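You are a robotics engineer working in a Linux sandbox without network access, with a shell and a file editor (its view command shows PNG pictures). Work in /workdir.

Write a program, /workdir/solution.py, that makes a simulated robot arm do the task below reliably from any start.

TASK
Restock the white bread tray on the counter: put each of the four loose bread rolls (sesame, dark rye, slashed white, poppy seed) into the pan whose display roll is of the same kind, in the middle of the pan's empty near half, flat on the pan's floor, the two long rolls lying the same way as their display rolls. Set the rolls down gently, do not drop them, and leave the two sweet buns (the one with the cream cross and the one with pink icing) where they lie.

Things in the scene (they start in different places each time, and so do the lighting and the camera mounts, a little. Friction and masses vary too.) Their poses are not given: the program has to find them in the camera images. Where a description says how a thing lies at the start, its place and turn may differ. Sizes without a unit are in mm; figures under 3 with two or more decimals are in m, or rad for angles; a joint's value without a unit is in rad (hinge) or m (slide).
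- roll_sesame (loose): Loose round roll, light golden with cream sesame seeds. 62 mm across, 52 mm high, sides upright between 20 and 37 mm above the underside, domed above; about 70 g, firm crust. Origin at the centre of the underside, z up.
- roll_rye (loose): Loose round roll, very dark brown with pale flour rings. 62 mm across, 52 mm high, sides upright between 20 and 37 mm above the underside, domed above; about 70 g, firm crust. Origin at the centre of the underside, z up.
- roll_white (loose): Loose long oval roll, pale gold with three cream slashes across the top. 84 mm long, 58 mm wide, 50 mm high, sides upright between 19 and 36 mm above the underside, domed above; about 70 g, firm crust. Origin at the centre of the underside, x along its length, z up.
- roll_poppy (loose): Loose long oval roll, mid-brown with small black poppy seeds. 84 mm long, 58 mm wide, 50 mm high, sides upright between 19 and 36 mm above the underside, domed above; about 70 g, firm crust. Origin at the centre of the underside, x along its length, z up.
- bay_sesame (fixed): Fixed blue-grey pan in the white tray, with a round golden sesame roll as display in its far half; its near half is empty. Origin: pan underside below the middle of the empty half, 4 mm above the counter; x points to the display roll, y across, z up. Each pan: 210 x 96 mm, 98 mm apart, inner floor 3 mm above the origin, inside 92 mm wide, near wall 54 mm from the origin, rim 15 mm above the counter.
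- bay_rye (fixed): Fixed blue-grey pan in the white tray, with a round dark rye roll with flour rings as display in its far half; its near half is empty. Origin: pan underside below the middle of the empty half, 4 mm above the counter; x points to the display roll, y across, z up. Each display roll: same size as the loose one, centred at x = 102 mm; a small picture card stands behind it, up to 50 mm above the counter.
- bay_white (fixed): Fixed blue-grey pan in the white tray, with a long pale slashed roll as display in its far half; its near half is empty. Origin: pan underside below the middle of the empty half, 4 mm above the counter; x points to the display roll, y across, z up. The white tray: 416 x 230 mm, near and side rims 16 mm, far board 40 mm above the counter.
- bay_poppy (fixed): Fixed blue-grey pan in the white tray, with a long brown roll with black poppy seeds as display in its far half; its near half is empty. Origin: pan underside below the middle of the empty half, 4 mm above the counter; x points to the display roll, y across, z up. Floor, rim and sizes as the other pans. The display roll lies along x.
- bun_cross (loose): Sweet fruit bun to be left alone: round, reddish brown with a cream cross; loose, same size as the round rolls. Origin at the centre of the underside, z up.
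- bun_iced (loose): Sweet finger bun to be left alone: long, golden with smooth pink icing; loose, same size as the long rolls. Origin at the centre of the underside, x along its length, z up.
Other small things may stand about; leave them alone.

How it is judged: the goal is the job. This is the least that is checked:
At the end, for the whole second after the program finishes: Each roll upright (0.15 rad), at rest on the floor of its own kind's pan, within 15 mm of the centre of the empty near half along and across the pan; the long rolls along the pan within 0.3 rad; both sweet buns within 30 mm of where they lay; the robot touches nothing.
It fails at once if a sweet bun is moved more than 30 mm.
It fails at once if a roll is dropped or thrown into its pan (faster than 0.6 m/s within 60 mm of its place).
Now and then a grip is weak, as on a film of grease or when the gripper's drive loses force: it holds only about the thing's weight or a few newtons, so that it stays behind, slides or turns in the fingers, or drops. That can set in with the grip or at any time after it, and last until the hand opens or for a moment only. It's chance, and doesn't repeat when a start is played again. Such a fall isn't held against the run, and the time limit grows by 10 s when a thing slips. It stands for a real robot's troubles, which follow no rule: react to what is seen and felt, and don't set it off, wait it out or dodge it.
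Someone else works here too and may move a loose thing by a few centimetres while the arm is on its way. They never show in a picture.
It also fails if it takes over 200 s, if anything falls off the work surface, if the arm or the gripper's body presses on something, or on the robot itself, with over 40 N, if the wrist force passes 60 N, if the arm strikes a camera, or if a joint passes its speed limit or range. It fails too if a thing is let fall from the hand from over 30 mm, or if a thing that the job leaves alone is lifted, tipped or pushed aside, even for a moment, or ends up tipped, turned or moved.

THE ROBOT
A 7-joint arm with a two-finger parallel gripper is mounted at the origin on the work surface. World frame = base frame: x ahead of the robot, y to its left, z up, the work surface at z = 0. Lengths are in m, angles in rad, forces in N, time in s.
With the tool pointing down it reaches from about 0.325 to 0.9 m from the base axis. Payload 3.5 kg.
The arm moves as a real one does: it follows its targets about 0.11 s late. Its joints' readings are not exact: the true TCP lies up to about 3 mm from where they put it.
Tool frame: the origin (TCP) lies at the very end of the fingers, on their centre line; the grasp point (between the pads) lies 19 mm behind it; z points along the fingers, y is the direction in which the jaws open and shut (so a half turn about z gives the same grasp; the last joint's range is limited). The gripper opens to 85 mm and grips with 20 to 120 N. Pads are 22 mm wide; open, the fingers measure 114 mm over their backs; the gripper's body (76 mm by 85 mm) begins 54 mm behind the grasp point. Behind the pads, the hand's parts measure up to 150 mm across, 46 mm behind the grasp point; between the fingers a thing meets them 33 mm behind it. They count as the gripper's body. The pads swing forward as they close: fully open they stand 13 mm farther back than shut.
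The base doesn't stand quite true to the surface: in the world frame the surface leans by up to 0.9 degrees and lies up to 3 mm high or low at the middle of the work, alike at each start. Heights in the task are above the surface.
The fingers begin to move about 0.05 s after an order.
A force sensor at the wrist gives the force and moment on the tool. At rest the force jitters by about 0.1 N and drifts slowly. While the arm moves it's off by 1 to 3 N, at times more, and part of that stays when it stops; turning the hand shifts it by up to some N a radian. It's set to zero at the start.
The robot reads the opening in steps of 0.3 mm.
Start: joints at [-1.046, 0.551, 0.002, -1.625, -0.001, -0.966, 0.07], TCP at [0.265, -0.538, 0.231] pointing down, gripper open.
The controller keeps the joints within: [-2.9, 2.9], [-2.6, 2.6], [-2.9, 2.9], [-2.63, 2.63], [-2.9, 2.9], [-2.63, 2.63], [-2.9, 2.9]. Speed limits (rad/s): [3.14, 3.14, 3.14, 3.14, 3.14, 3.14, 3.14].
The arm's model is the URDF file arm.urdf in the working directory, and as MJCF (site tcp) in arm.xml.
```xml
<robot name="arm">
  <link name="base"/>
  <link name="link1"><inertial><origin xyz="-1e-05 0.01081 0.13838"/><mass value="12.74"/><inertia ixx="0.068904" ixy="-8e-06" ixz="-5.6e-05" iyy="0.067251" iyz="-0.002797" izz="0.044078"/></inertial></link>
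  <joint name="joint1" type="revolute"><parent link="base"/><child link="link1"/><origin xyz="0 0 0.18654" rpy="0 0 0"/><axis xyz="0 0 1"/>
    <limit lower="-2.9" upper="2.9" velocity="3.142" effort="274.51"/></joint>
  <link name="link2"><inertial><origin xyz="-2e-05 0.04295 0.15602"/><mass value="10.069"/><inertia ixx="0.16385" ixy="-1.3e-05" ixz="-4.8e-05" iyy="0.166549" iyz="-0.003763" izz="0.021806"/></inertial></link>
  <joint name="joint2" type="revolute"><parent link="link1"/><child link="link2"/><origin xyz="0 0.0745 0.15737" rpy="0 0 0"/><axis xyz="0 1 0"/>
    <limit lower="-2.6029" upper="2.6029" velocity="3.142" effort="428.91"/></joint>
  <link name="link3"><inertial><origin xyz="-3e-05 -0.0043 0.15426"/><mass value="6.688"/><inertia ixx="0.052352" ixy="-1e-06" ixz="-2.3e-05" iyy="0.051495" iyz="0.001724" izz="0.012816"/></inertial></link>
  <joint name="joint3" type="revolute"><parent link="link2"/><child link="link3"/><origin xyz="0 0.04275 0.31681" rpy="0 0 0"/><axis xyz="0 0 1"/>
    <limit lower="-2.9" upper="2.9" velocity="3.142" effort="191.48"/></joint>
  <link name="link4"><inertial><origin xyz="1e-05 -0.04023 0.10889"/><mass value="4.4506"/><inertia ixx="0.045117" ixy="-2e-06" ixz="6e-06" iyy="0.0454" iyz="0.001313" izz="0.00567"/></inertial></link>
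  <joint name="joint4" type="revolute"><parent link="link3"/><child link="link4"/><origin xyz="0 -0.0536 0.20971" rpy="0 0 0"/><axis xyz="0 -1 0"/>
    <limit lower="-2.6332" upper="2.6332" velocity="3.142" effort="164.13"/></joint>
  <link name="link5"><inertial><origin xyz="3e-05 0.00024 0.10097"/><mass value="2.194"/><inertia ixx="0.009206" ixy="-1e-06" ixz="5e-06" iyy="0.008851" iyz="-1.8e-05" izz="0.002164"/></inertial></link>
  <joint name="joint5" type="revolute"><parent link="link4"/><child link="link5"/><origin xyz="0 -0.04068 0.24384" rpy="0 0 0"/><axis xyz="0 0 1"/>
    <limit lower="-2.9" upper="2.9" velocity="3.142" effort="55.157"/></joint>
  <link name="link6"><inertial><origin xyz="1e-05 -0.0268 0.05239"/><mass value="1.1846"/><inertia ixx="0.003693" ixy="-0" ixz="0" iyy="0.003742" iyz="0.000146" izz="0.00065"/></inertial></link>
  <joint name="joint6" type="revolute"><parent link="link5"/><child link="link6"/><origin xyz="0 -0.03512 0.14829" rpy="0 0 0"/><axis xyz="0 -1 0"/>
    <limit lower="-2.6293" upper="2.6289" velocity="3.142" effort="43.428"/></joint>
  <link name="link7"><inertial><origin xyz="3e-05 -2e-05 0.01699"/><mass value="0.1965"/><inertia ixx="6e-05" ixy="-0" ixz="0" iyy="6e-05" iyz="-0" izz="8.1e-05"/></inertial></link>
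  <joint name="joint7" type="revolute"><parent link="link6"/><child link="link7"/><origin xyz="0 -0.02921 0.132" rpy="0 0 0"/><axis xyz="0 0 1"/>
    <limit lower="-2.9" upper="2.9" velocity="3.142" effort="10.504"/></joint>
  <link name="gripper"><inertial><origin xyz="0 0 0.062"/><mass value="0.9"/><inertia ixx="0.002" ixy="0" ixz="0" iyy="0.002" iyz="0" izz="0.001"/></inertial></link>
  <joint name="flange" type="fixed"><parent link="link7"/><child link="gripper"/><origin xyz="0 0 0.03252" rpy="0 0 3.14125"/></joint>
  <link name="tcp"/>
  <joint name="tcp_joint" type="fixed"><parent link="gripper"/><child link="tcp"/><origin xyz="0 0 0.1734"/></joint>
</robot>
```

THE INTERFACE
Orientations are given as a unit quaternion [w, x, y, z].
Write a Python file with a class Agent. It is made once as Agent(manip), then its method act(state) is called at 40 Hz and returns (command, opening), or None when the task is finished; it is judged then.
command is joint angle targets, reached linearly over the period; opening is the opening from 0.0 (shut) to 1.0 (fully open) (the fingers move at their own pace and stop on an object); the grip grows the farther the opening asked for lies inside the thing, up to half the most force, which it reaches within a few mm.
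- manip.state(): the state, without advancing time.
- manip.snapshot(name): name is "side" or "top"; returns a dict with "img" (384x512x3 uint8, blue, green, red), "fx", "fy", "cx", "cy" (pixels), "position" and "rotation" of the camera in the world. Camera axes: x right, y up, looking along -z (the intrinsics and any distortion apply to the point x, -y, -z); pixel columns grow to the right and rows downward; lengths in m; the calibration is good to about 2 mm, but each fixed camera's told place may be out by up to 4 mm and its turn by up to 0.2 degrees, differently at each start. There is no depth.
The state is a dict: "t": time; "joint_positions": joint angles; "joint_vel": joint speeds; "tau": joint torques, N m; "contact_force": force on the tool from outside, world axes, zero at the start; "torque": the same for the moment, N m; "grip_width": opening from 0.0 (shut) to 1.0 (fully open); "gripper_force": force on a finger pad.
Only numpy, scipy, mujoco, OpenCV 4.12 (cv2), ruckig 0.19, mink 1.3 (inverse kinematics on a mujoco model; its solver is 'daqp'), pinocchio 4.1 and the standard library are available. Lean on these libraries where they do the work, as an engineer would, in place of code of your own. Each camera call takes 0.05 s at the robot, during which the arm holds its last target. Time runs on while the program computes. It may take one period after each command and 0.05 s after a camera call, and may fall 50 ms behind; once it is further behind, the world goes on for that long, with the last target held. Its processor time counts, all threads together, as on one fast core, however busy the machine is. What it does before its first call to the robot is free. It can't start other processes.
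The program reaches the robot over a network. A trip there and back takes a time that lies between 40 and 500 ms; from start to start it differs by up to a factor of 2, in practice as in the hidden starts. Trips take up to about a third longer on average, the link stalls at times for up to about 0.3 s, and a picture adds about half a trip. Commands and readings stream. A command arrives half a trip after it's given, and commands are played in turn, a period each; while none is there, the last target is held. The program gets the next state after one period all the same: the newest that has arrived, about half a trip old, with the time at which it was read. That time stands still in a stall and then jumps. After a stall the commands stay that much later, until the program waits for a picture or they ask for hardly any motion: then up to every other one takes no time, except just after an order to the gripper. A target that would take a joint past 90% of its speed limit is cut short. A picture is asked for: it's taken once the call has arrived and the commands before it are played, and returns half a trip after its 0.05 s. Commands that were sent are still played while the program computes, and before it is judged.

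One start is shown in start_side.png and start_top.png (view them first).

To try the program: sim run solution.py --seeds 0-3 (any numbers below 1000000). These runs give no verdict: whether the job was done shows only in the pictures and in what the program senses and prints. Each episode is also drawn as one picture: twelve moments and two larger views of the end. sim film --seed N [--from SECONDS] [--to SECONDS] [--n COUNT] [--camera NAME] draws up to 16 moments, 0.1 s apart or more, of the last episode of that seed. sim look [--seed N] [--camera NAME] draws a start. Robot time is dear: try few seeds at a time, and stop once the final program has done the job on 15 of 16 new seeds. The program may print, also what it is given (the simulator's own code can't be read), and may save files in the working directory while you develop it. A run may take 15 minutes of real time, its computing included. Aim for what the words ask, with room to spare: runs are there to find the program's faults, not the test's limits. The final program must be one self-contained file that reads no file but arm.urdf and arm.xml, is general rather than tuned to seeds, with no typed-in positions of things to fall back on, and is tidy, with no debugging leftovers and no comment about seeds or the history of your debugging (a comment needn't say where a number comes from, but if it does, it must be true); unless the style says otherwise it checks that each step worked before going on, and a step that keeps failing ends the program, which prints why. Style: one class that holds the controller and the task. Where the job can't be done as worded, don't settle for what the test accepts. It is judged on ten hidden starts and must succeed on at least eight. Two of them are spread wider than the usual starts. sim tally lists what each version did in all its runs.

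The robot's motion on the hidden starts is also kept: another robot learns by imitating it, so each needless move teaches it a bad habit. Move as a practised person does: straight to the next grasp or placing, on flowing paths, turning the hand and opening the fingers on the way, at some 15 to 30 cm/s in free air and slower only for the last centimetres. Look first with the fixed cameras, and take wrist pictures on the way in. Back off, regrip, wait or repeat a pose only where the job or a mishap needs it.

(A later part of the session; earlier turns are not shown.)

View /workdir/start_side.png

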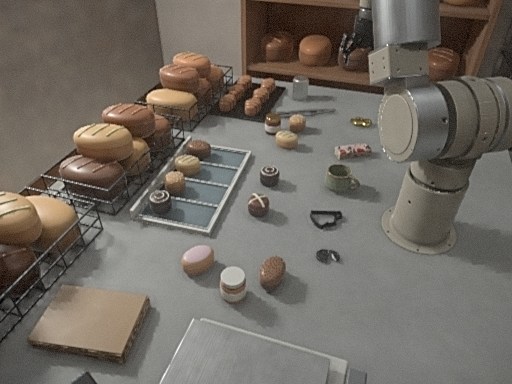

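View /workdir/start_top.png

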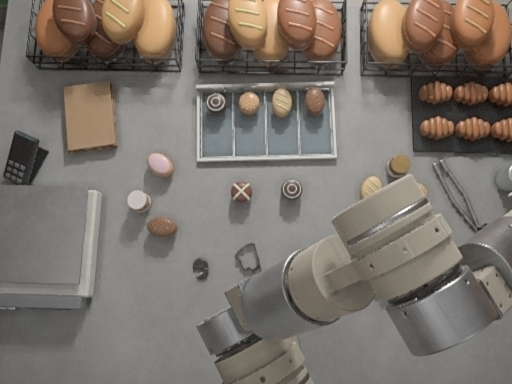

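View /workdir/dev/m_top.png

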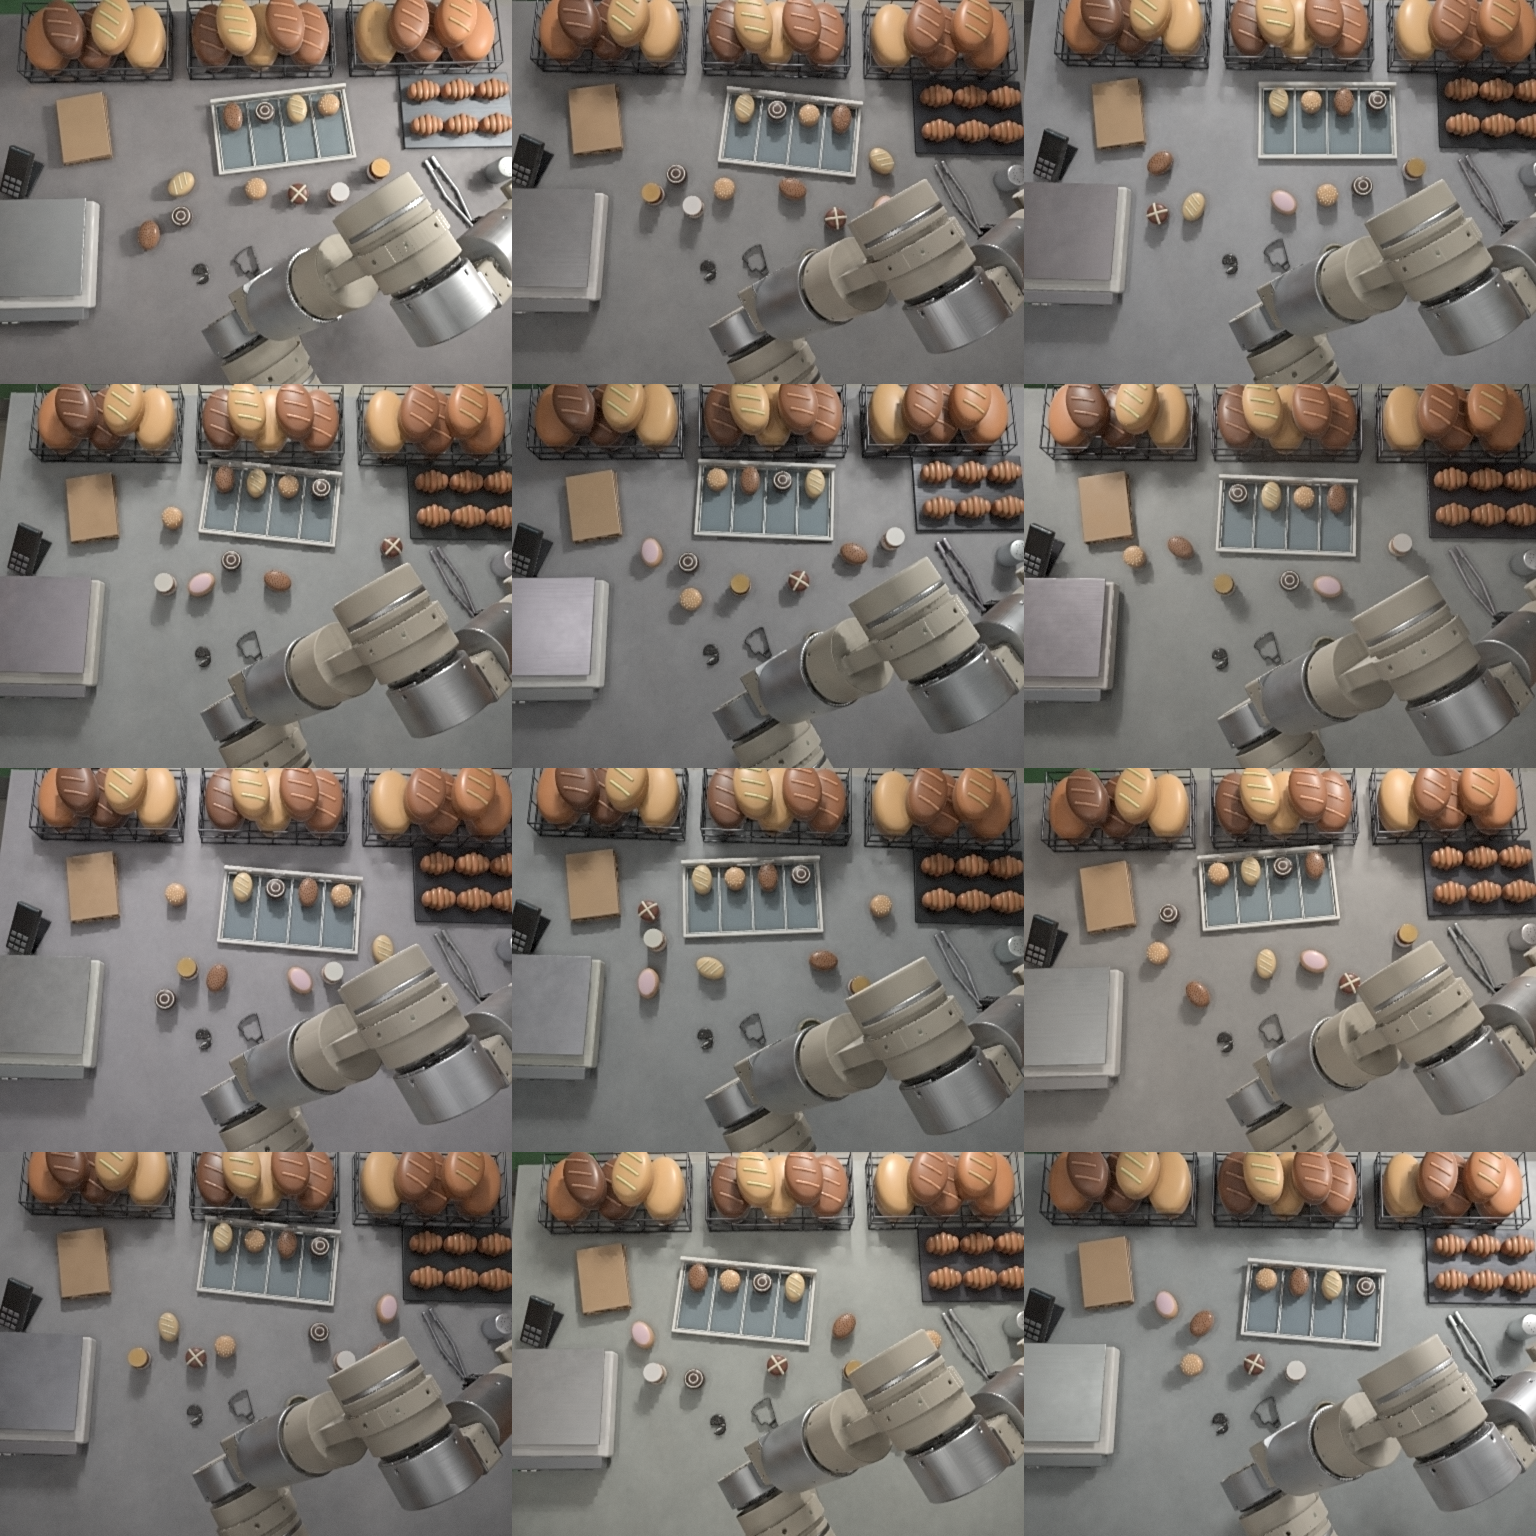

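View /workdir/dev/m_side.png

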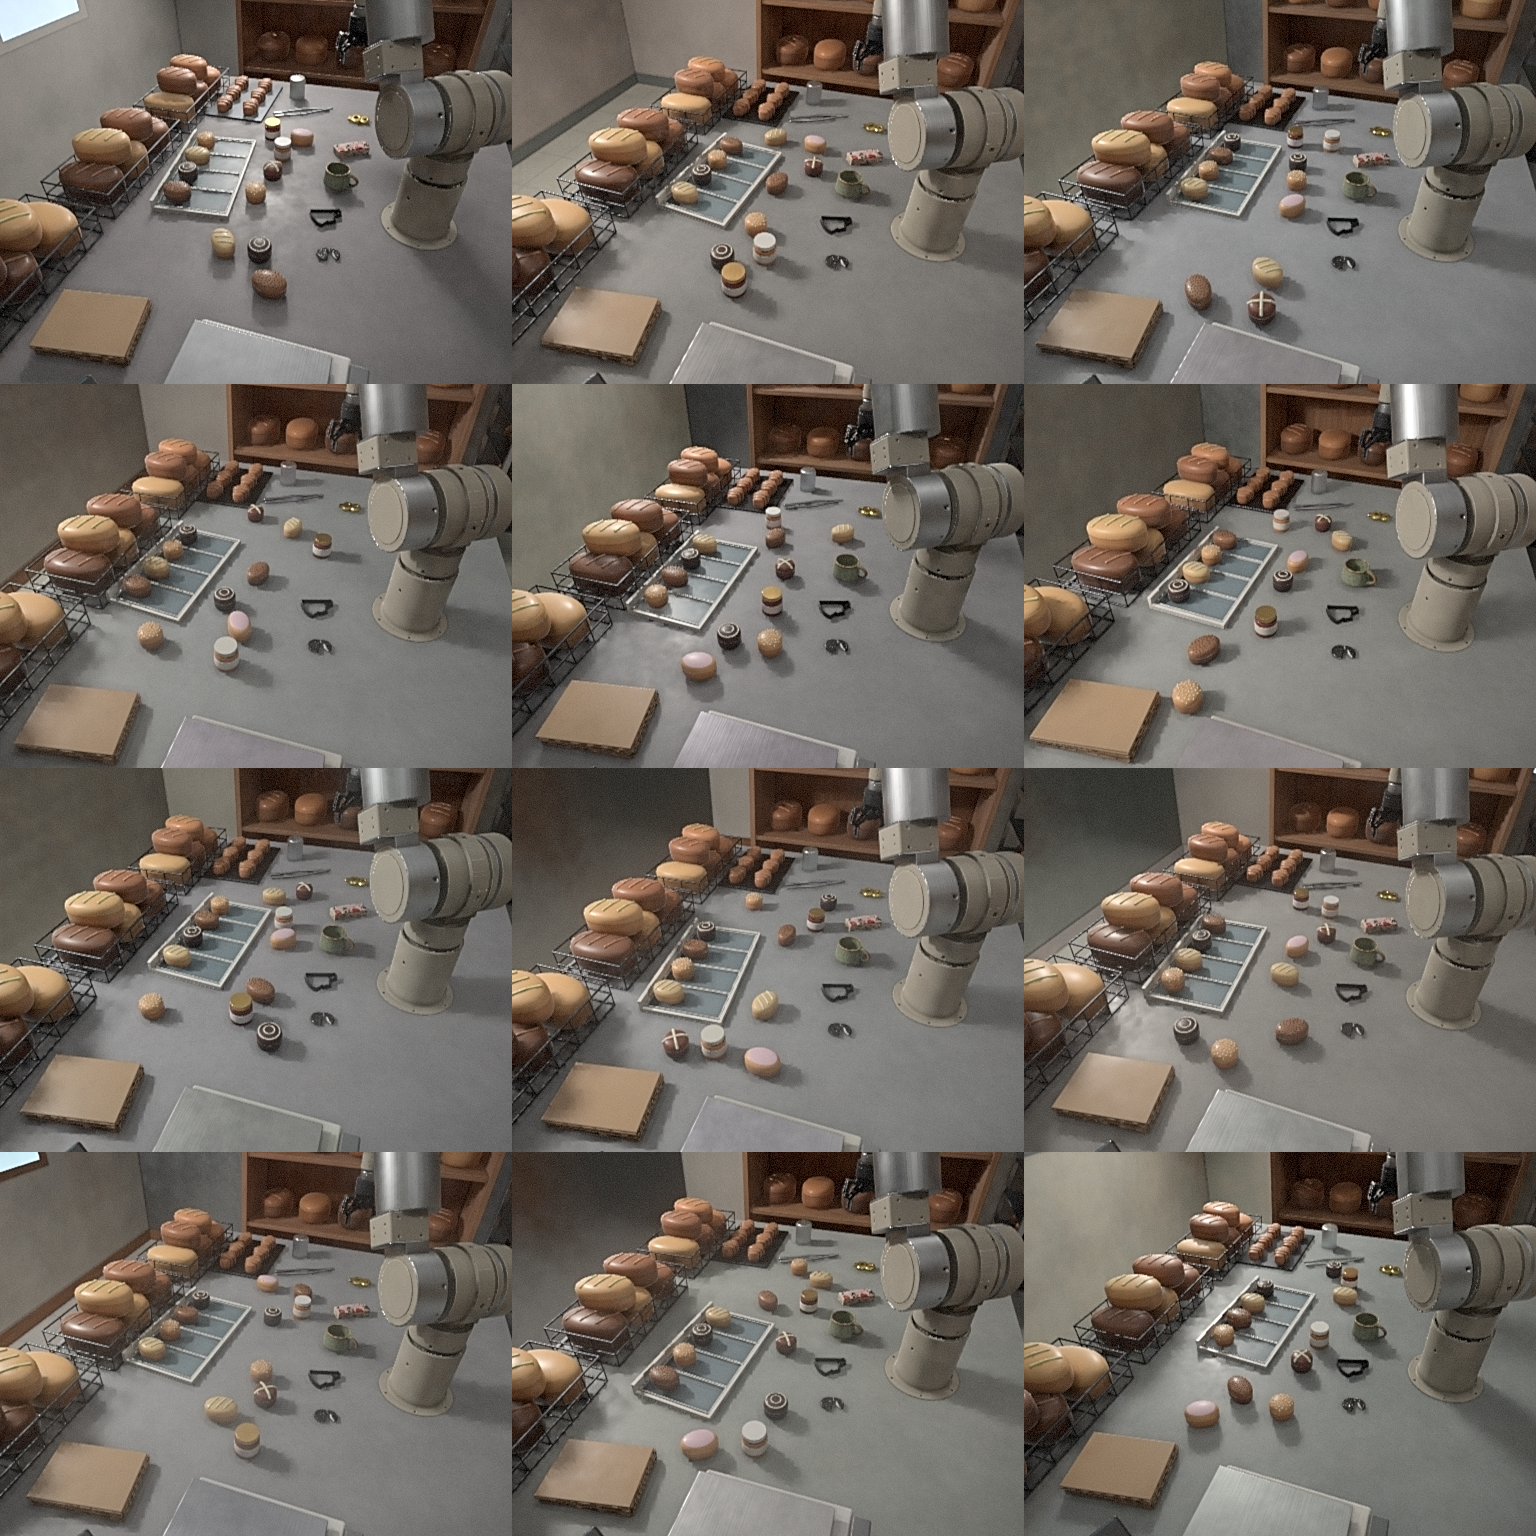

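```bash
cd /workdir; cat > dev/probe.py <<'E'
import pickle, time, os, numpy as np
class Agent:
    def __init__(s, m):
        s.m=m; s.n=0
        st=m.state(); print(st); s.q=np.array(st['joint_positions'])
        d={}
        for c in ('top','side'):
            d[c]=m.snapshot(c); print(c, m.state()['t'], {k:np.round(v,4).tolist() for k,v in d[c].items() if k!='img'})
        n=len([f for f in os.listdir('/workdir/dev') if f.startswith('probe_')])
        pickle.dump(d,open(f'/workdir/dev/probe_{n}.pkl','wb'))
        s.ts=[]
    def act(s, st):
        s.n+=1; s.ts.append((round(st['t'],3), round(st['grip_width'],3)))
        if s.n>40: print(s.ts); return None
        return s.q, 0.5
E
sim run dev/probe.py --seeds 1-3; ls dev pics
```

```bash
cd /workdir; python -c "
import cv2,numpy as np
ims=[cv2.resize(cv2.imread(f'dev/top_{s}.png')[70:260,110:430],None,fx=4,fy=4,interpolation=cv2.INTER_CUBIC) for s in (1,5)]
cv2.imwrite('dev/z.png',np.vstack(ims))
ims=[cv2.resize(cv2.imread(f'dev/side_{s}.png')[100:310,110:390],None,fx=4,fy=4,interpolation=cv2.INTER_CUBIC) for s in (1,5)]
cv2.imwrite('dev/z2.png',np.vstack(ims))
"
```

View /workdir/dev/z.png

View /workdir/dev/z2.png

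```text
seed 1: ran (3.86 s)
  peaks (forces smoothed over 0.04 s; joint_speed as a share of its limit): {'wrist_N': 1.09, 'joint_speed': 0.02}
  printed:
    {'t': 0.0, 'joint_positions': array([-1.04625129e+00,  5.60092384e-01,  3.09999830e-03, -1.63001422e+00,
            7.10906243e-06, -9.65533319e-01,  7.03002285e-02]), 'joint_vel': array([-0.0040593 , -0.00236362,  0.00089378,  0.00362354,  0.00063776,
            0.00125716,  0.00120301]), 'tau': array([ 1.27431164e-01, -6.55108532e+01, -5.35176879e+00,  1.71513795e+01,
           -1.15761064e+00, -3.29083822e-02,  2.09903356e-02]), 'contact_force': array([0., 0., 0.]), 'torque': array([ 0.00240787, -0.0055091 ,  0.00162992]), 'gripper_force': 0.0, 'grip_width': 0.9982435597189694}
    top 0.4667 {'fx': 506.8452, 'fy': 506.8452, 'cx': 256.4306, 'cy': 186.7529, 'position': [0.1892, 0.016, 1.4972], 'rotation': [-0.6966, -0.0686, 0.0619, 0.7114]}
    side 1.05 {'fx': 402.7645, 'fy': 402.7645, 'cx': 254.3599, 'cy': 190.0969, 'position': [0.1799, 0.9049, 0.7731], 'rotation': [-0.1343, -0.0699, 0.4281, 0.891]}
    [(1.05, 0.998), (1.067, 0.998), (1.092, 0.998), (1.117, 0.998), (1.142, 0.998), (1.167, 0.998), (1.192, 0.998), (1.25, 0.998), (1.275, 0.998), (1.3, 0.998), (1.325, 0.998), (1.35, 0.998), (1.367, 0.998), (1.392, 0.998), (1.417, 0.998), (1.442, 0.998), (1.467, 0.998), (1.492, 0.998), (1.575, 0.994), (1.6, 0.958), (1.625, 0.922), (1.65, 0.882), (1.65, 0.882), (1.65, 0.882), (1.65, 0.882), (1.65, 0.882), (1.658, 0.87), (1.683, 0.831), (1.708, 0.791), (1.733, 0.747), (1.758, 0.707), (1.783, 0.663), (1.925, 0.499), (1.95, 0.499), (1.95, 0.499), (1.975, 0.499), (2.0, 0.499), (2.025, 0.499), (2.05, 0.499), (2.075, 0.499), (2.125, 0.499)]
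seed 2: ran (3.87 s)
  peaks (forces smoothed over 0.04 s; joint_speed as a share of its limit): {'wrist_N': 1.1, 'joint_speed': 0.02}
  printed:
    {'t': 0.0, 'joint_positions': array([-1.04624911e+00,  5.60092440e-01,  3.10104054e-03, -1.63001276e+00,
            5.34600050e-06, -9.65532019e-01,  7.03013084e-02]), 'joint_vel': array([-1.59596333e-04, -1.31028157e-03, -3.74519324e-04, -5.85019522e-04,
            3.11860130e-04, -8.99029392e-05,  3.86934260e-04]), 'tau': array([ 1.23896540e-01, -6.55321373e+01, -5.38642543e+00,  1.71235236e+01,
           -1.17191376e+00, -4.02405351e-02, -3.72833654e-03]), 'contact_force': array([0., 0., 0.]), 'torque': array([ 0.00060641,  0.0031637 , -0.00172307]), 'gripper_force': 0.0, 'grip_width': 0.9982435597189694}
    top 0.4333 {'fx': 506.8452, 'fy': 506.8452, 'cx': 256.4306, 'cy': 186.7529, 'position': [0.1989, 0.0339, 1.5003], 'rotation': [0.7099, 0.0591, -0.069, -0.6984]}
    side 1.1417 {'fx': 402.7645, 'fy': 402.7645, 'cx': 254.3599, 'cy': 190.0969, 'position': [0.1758, 0.9074, 0.7946], 'rotation': [-0.1525, -0.067, 0.4279, 0.8883]}
    [(1.142, 0.998), (1.167, 0.998), (1.192, 0.998), (1.217, 0.998), (1.225, 0.998), (1.233, 0.998), (1.258, 0.998), (1.283, 0.998), (1.308, 0.998), (1.333, 0.998), (1.358, 0.998), (1.392, 0.998), (1.417, 0.998), (1.442, 0.998), (1.467, 0.998), (1.492, 0.998), (1.517, 0.998), (1.542, 0.998), (1.567, 0.998), (1.592, 0.998), (1.617, 0.982), (1.642, 0.946), (1.667, 0.91), (1.692, 0.87), (1.717, 0.831), (1.742, 0.791), (1.767, 0.747), (1.792, 0.707), (1.817, 0.663), (1.842, 0.619), (1.867, 0.575), (1.892, 0.531), (1.917, 0.507), (1.942, 0.499), (1.967, 0.499), (1.992, 0.499), (2.0, 0.499), (2.0, 0.499), (2.0, 0.499), (2.008, 0.499), (2.033, 0.499)]
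seed 3: ran (3.84 s)
  peaks (forces smoothed over 0.04 s; joint_speed as a share of its limit): {'wrist_N': 1.09, 'joint_speed': 0.02}
  printed:
    {'t': 0.0, 'joint_positions': array([-1.04625068e+00,  5.60092148e-01,  3.09942199e-03, -1.63001294e+00,
            9.29007955e-06, -9.65534173e-01,  7.03018194e-02]), 'joint_vel': array([-1.53765756e-03, -7.89239483e-04, -2.47763718e-03,  2.96634652e-05,
           -9.67184092e-04, -2.35310983e-03,  4.26535441e-05]), 'tau': array([ 1.47438638e-01, -6.55222351e+01, -5.37431911e+00,  1.71023469e+01,
           -1.17251661e+00, -2.67815042e-02,  2.58298185e-02]), 'contact_force': array([0., 0., 0.]), 'torque': array([-0.00160254, -0.00222783, -0.00340673]), 'gripper_force': 0.0, 'grip_width': 0.9982435597189694}
    top 0.4833 {'fx': 506.8452, 'fy': 506.8452, 'cx': 256.4306, 'cy': 186.7529, 'position': [0.2122, 0.017, 1.5013], 'rotation': [0.7126, 0.0607, -0.0508, -0.6971]}
    side 1.1 {'fx': 402.7645, 'fy': 402.7645, 'cx': 254.3599, 'cy': 190.0969, 'position': [0.1598, 0.9124, 0.759], 'rotation': [-0.1479, -0.0651, 0.4447, 0.881]}
    [(1.1, 0.998), (1.125, 0.998), (1.15, 0.998), (1.175, 0.998), (1.2, 0.998), (1.225, 0.998), (1.258, 0.998), (1.283, 0.998), (1.308, 0.998), (1.333, 0.998), (1.358, 0.998), (1.383, 0.998), (1.417, 0.998), (1.442, 0.998), (1.467, 0.998), (1.492, 0.998), (1.517, 0.998), (1.542, 0.998), (1.55, 0.998), (1.55, 0.998), (1.558, 0.998), (1.583, 0.998), (1.608, 0.982), (1.633, 0.946), (1.658, 0.91), (1.683, 0.87), (1.75, 0.763), (1.775, 0.719), (1.8, 0.679), (1.825, 0.635), (1.85, 0.591), (1.908, 0.507), (1.933, 0.499), (1.958, 0.499), (1.983, 0.499), (2.008, 0.499), (2.033, 0.499), (2.058, 0.499), (2.083, 0.499), (2.108, 0.499), (2.133, 0.499)]
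seed 1 drawn, picture: /workdir/pics/film_3_1.png
seed 2 drawn, picture: /workdir/pics/film_3_2.png
seed 3 drawn, picture: /workdir/pics/film_3_3.png
3 run
dev:
m_side.png
m_top.png
probe.py
probe_0.pkl
probe_1.pkl
probe_2.pkl
side_1.png
side_10.png
side_11.png
side_12.png
side_2.png
side_3.png
side_4.png
side_5.png
side_6.png
side_7.png
side_8.png
side_9.png
top_1.png
top_10.png
top_11.png
top_12.png
top_2.png
top_3.png
top_4.png
top_5.png
top_6.png
top_7.png
top_8.png
top_9.png

pics:
film_3_1.png
film_3_2.png
film_3_3.png
look_1.png
look_10.png
look_11.png
look_12.png
look_13.png
look_14.png
look_15.png
look_16.png
look_17.png
look_18.png
look_19.png
look_2.png
look_20.png
look_21.png
look_22.png
look_23.png
look_24.png
look_25.png
look_26.png
look_27.png
look_28.png
look_29.png
look_3.png
look_30.png
look_4.png
look_5.png
look_6.png
look_7.png
look_8.png
look_9.png
```

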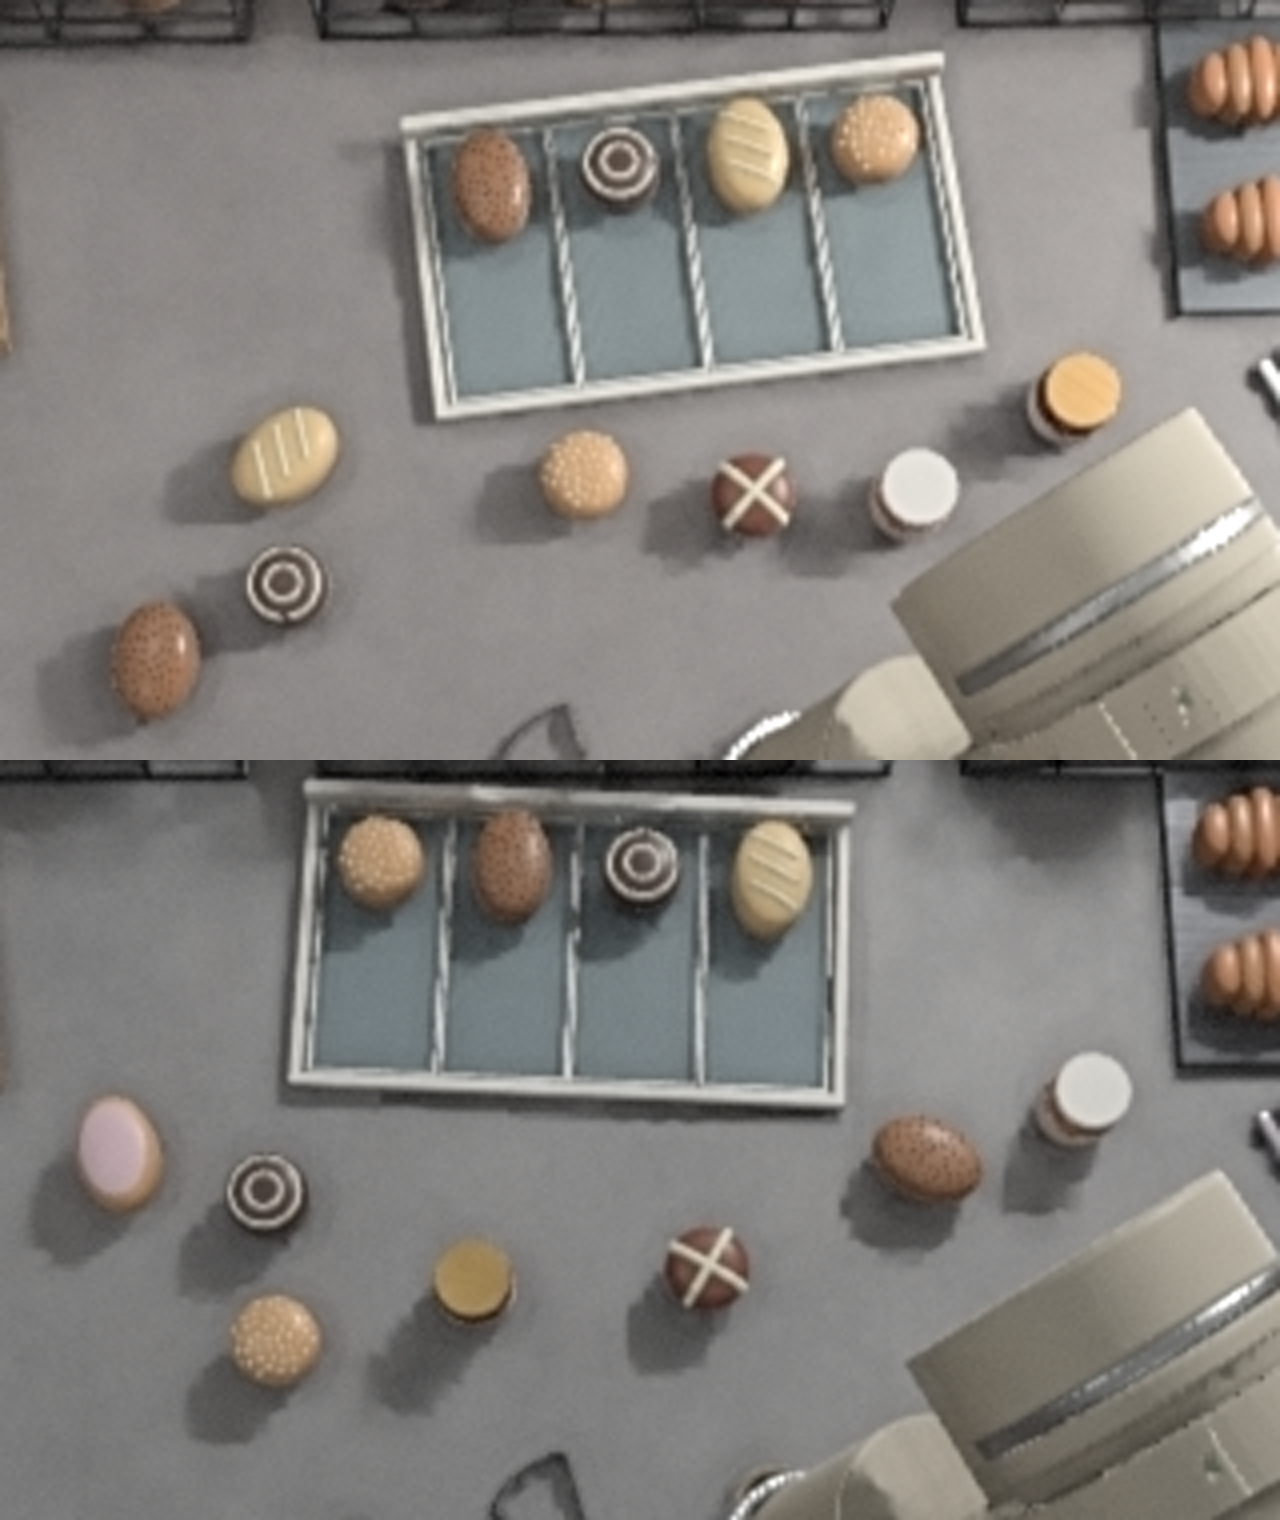

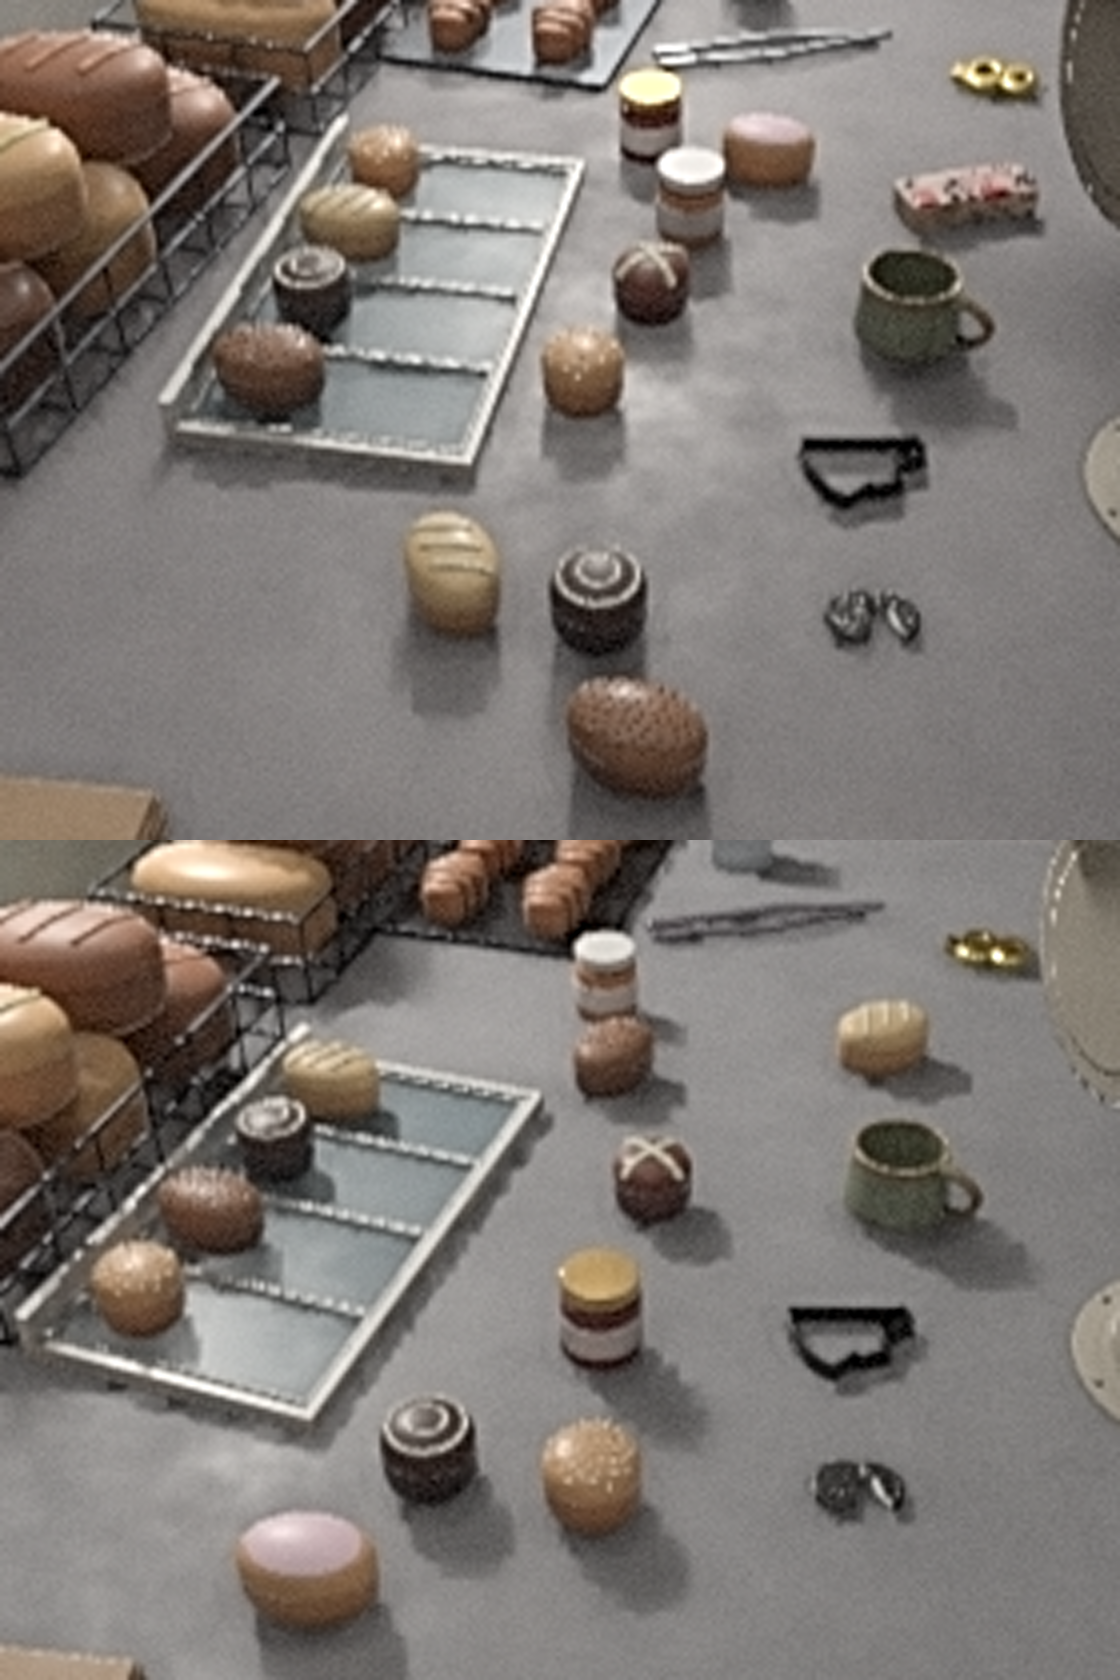

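```bash
cd /workdir; mkdir -p dev/looks; time (for s in $(seq 1 90); do p=$(sim look --seed $s --camera top | sed 's/picture: //'); mv $p dev/looks/top_$s.png; if [ $s -le 30 ]; then p=$(sim look --seed $s --camera side | sed 's/picture: //'); mv $p dev/looks/side_$s.png; fi; done); ls dev/looks | wc -l; rm -f dev/top_* dev/side_*
```

```bash
cd /workdir; cat > dev/ortho.py <<'E'
import pickle,cv2,numpy as np
from scipy.spatial.transform import Rotation as R
d=pickle.load(open('dev/probe_2.pkl','rb'))
c=d['top']; M=R.from_quat(c['rotation'],scalar_first=True).as_matrix()
xs=np.arange(0.95,0.1,-0.001); ys=np.arange(0.7,-0.7,-0.001)
P=np.stack([*np.meshgrid(xs,ys,indexing='ij'),np.full((len(xs),len(ys)),0.03)],-1)
q=(P-c['position'])@M
u=c['cx']+c['fx']*q[...,0]/-q[...,2]; v=c['cy']-c['fy']*q[...,1]/-q[...,2]
im=cv2.remap(c['img'],u.astype('f4'),v.astype('f4'),cv2.INTER_CUBIC)
for x in np.arange(.2,.95,.1): r=int((.95-x)*1000); cv2.line(im,(0,r),(1400,r),(0,255,0),1); cv2.putText(im,f'{x:.1f}',(0,r),0,.5,(0,0,255))
for y in np.arange(-.6,.7,.1): r=int((.7-y)*1000); cv2.line(im,(r,0),(r,850),(0,255,0),1); cv2.putText(im,f'{y:.1f}',(r,840),0,.5,(0,0,255))
cv2.imwrite('dev/z.png',im)
E
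python dev/ortho.py
```

View /workdir/dev/z.png

```text
120

real	18m1.620s
user	0m7.339s
sys	0m2.597s
```

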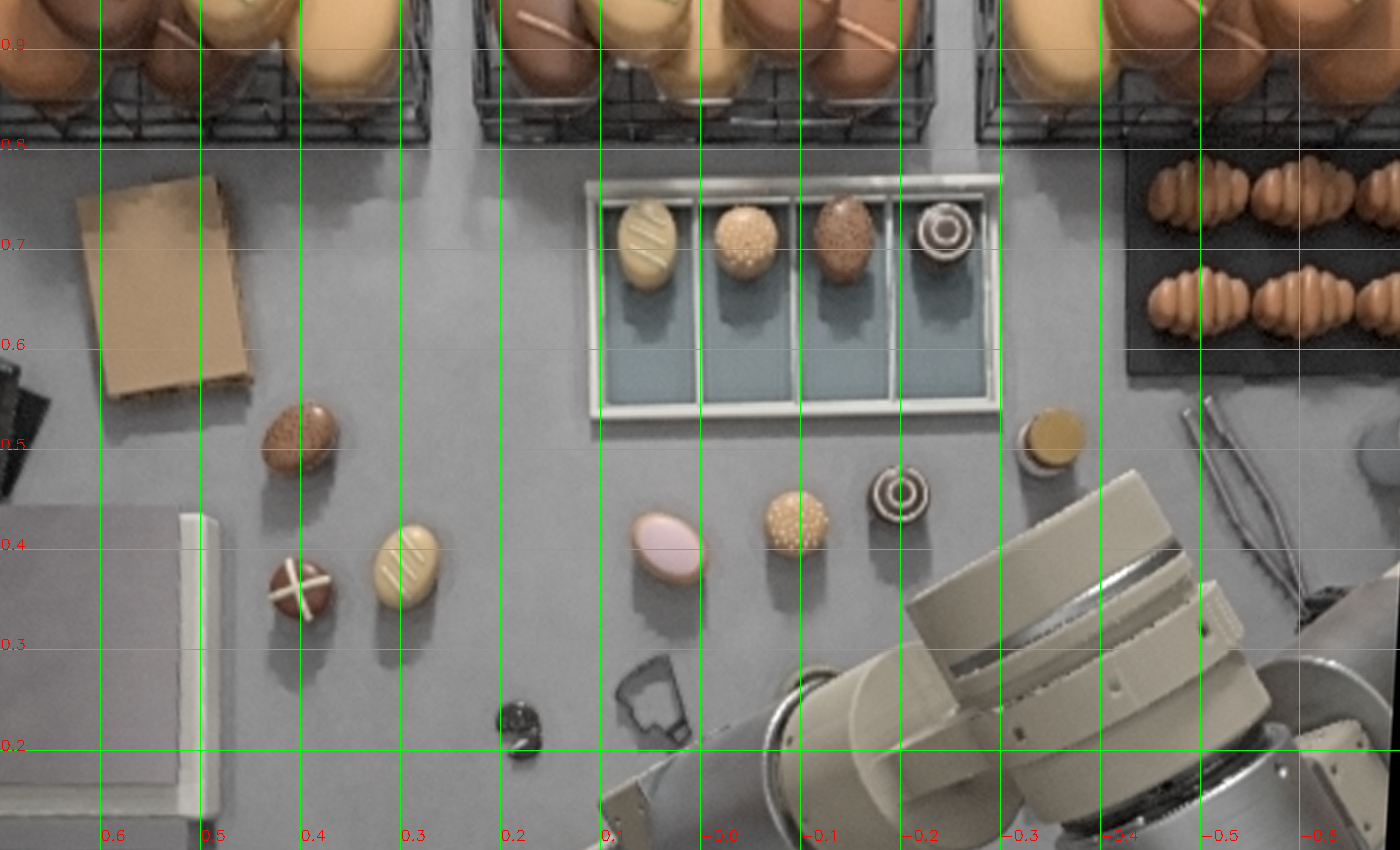

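```bash
cd /workdir; cat > dev/probe2.py <<'E'
import pickle, os, numpy as np, mujoco, mink
class Agent:
    def __init__(s, m):
        s.m=m; s.model=mujoco.MjModel.from_xml_path('arm.xml'); s.cfg=mink.Configuration(s.model); s.d=mujoco.MjData(s.model)
        s.task=mink.FrameTask('tcp','site',1.,1.); s.post=mink.PostureTask(s.model,[0,0,1,0,0,0,0])
        s.post.set_target(np.zeros(7))
        s.st=m.state(); s.cfg.update(s.st['joint_positions']); T=s.cfg.get_transform_frame_to_world('tcp','site').as_matrix(); print(T.round(3))
        s.p=np.r_[T[:3,3],np.arctan2(T[1,0],T[0,0])]; s.o=1.; s.log=[]; s.pics=[]; s.g=s.run(); s.tag=''
    def fk(s):
        s.d.qpos[:]=s.st['joint_positions']; mujoco.mj_kinematics(s.model,s.d); return s.d.site_xpos[0].copy()
    def act(s,st):
        s.st=st
        try: next(s.g)
        except StopIteration:
            pickle.dump((s.log,s.pics),open('/workdir/dev/p2.pkl','wb')); return None
        c,n=np.cos(s.p[3]),np.sin(s.p[3])
        s.task.set_target(mink.SE3.from_rotation_and_translation(mink.SO3.from_matrix(np.array([[c,n,0],[n,-c,0],[0,0,-1.]])),s.p[:3]))
        for _ in range(2): s.cfg.integrate_inplace(mink.solve_ik(s.cfg,[s.task,s.post],1.,'daqp',1e-8),1.)
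        s.log.append(dict(st,tag=s.tag,cmd=s.p.copy(),qc=s.cfg.q.copy(),o=s.o,tcp=s.fk()))
        return s.cfg.q.copy(), s.o
    def go(s,p,T):
        a=s.p.copy(); p=np.r_[p,a[len(p):]]; n=int(T*40)
        for i in range(1,n+1):
            u=i/n; s.p=a+(p-a)*(10*u**3-15*u**4+6*u**5); yield
    def wait(s,T):
        for _ in range(int(T*40)): yield
    def pic(s):
        s.pics.append((s.tag,s.p.copy(),{c:s.m.snapshot(c) for c in('top','side')}))
    def run(s):
        s.o=0.; y0=s.p[3]
        for i,(x,y) in enumerate([(.62,-.36),(.48,.12),(.66,.3),(.33,.18)]):
            s.tag=f'go{i}'
            yield from s.go([x,y,.11,np.pi],2.5)
            yield from s.go([x,y,.012],.8); yield from s.wait(.7)
            f0=s.st['contact_force'][2]; s.tag=f'touch{i}'
            while s.st['contact_force'][2]-f0<3 and s.p[2]>-.015:
                s.p[2]-=.003/40; yield
            yield from s.wait(.5); s.tag='up'
            yield from s.go([x,y,.11],.8)
        s.o=1.; s.tag='hover'
        yield from s.go([.425,-.095,.10,np.pi],1.6); yield from s.wait(.3); s.pic()
        s.tag='down'
        yield from s.go([.425,-.095,.015],1.5); yield from s.wait(.3); s.pic()
        s.tag='close'
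        for o in np.linspace(.8,.64,120): s.o=o; yield
        yield from s.wait(.6)
        s.o=s.st['grip_width']-.015; s.tag='lift'
        yield from s.wait(.6)
        yield from s.go([.425,-.095,.05],.7); yield from s.wait(.5); s.pic()
        yield from s.go([.425,-.095,.019],.7); yield from s.wait(.7)
        s.tag='press'; f0=s.st['contact_force'][2]
        while s.st['contact_force'][2]-f0<25 and s.p[2]>.007:
            s.p[2]-=.004/40; yield
        yield from s.wait(.5); s.tag='open'; s.o=1.
        yield from s.wait(1.); yield from s.go([.425,-.095,.1],.7)
E
sim run dev/probe2.py --seeds 3; python - <<'E'
import pickle,numpy as np
log,pics=pickle.load(open('/workdir/dev/p2.pkl','rb'))
np.set_printoptions(precision=1,suppress=True,linewidth=200)
for i,l in enumerate(log):
    if (l['tag'][:5] in('touch','press','close','lift','open','down') and i%5==0) or i%20==0: print(l['tag'],round(l['t'],2),l['cmd'][:3]*1e3,l['tcp']*1e3,l['contact_force'],round(l['o']*85,1),round(l['grip_width']*85,1),round(l['gripper_force'],1))
E
```

```text
seed 3: stopped at 2.64 s: the force at the wrist passed 60 N (2.64 s)
  peaks (forces smoothed over 0.04 s; joint_speed as a share of its limit): {'wrist_N': 65.39, 'joint_speed': 0.87}
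  printed:
    [[ 0.441 -0.897 -0.006  0.264]
     [-0.897 -0.441  0.013 -0.535]
     [-0.014 -0.001 -1.     0.224]
     [ 0.     0.     0.     1.   ]]
seed 3 drawn, picture: /workdir/pics/film_4_3.png
1 run
Traceback (most recent call last):
  File "<stdin>", line 2, in <module>
FileNotFoundError: [Errno 2] No such file or directory: '/workdir/dev/p2.pkl'
```

View /workdir/pics/film_4_3.png

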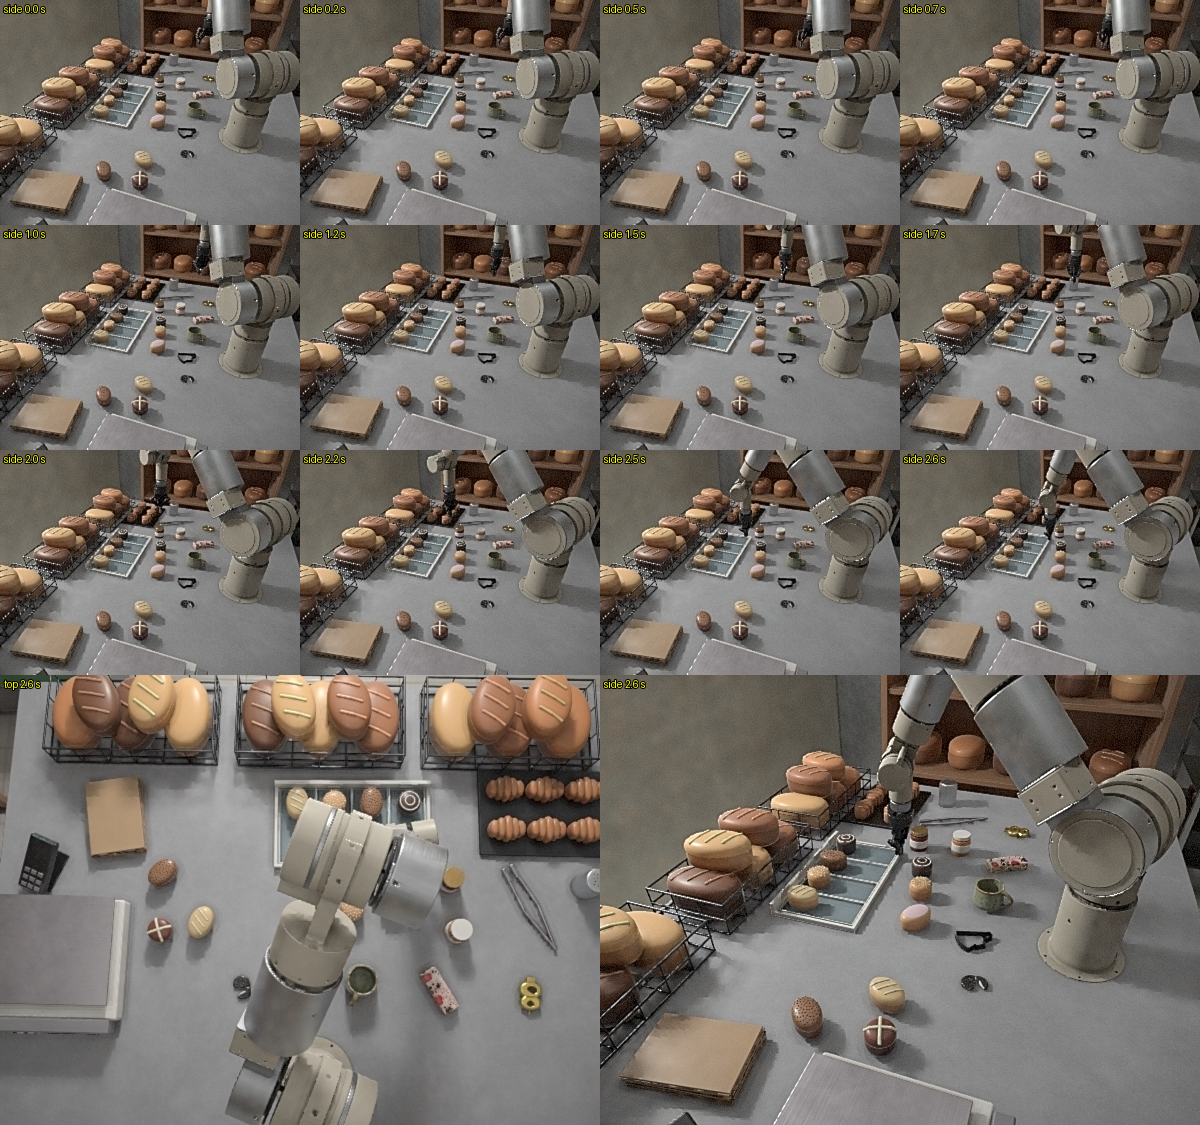

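```bash
cd /workdir; sed -i 's/,np.pi\]/,0.]/g' dev/probe2.py; sed -i 's/yield from s.go(\[x,y,.012\],.8); yield from s.wait(.7)/yield from s.go([x,y,.024],.8); yield from s.wait(.7)/; s/s.p\[2\]-=.003\/40/s.p[2]-=.004\/40/; s/s.go(\[.425,-.095,.015\],1.5)/s.go([.425,-.095,.022],1.5)/; s/.019\],.7)/.026],.7)/' dev/probe2.py
sim run dev/probe2.py --seeds 3; python - <<'E'
import pickle,numpy as np
log,pics=pickle.load(open('/workdir/dev/p2.pkl','rb'))
np.set_printoptions(precision=1,suppress=True,linewidth=200)
for i,l in enumerate(log):
    if (l['tag'][:5] in('touch','press','close','lift','open') and i%8==0) or i%32==0: print(l['tag'],round(l['t'],2),l['cmd'][:3]*1e3,l['tcp']*1e3,l['contact_force'],round(l['o']*85,1),round(l['grip_width']*85,1),round(l['gripper_force'],1))
E
```

```text
seed 3: stopped at 63.13 s: the force at the wrist passed 60 N (63.13 s)
  peaks (forces smoothed over 0.04 s; joint_speed as a share of its limit): {'wrist_N': 60.3, 'joint_speed': 0.29}
  printed:
    [[ 0.441 -0.897 -0.006  0.264]
     [-0.897 -0.441  0.013 -0.535]
     [-0.014 -0.001 -1.     0.224]
     [ 0.     0.     0.     1.   ]]
seed 3 drawn, picture: /workdir/pics/film_5_3.png
1 run
Traceback (most recent call last):
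  File "<stdin>", line 2, in <module>
FileNotFoundError: [Errno 2] No such file or directory: '/workdir/dev/p2.pkl'
```

View /workdir/pics/film_5_3.png

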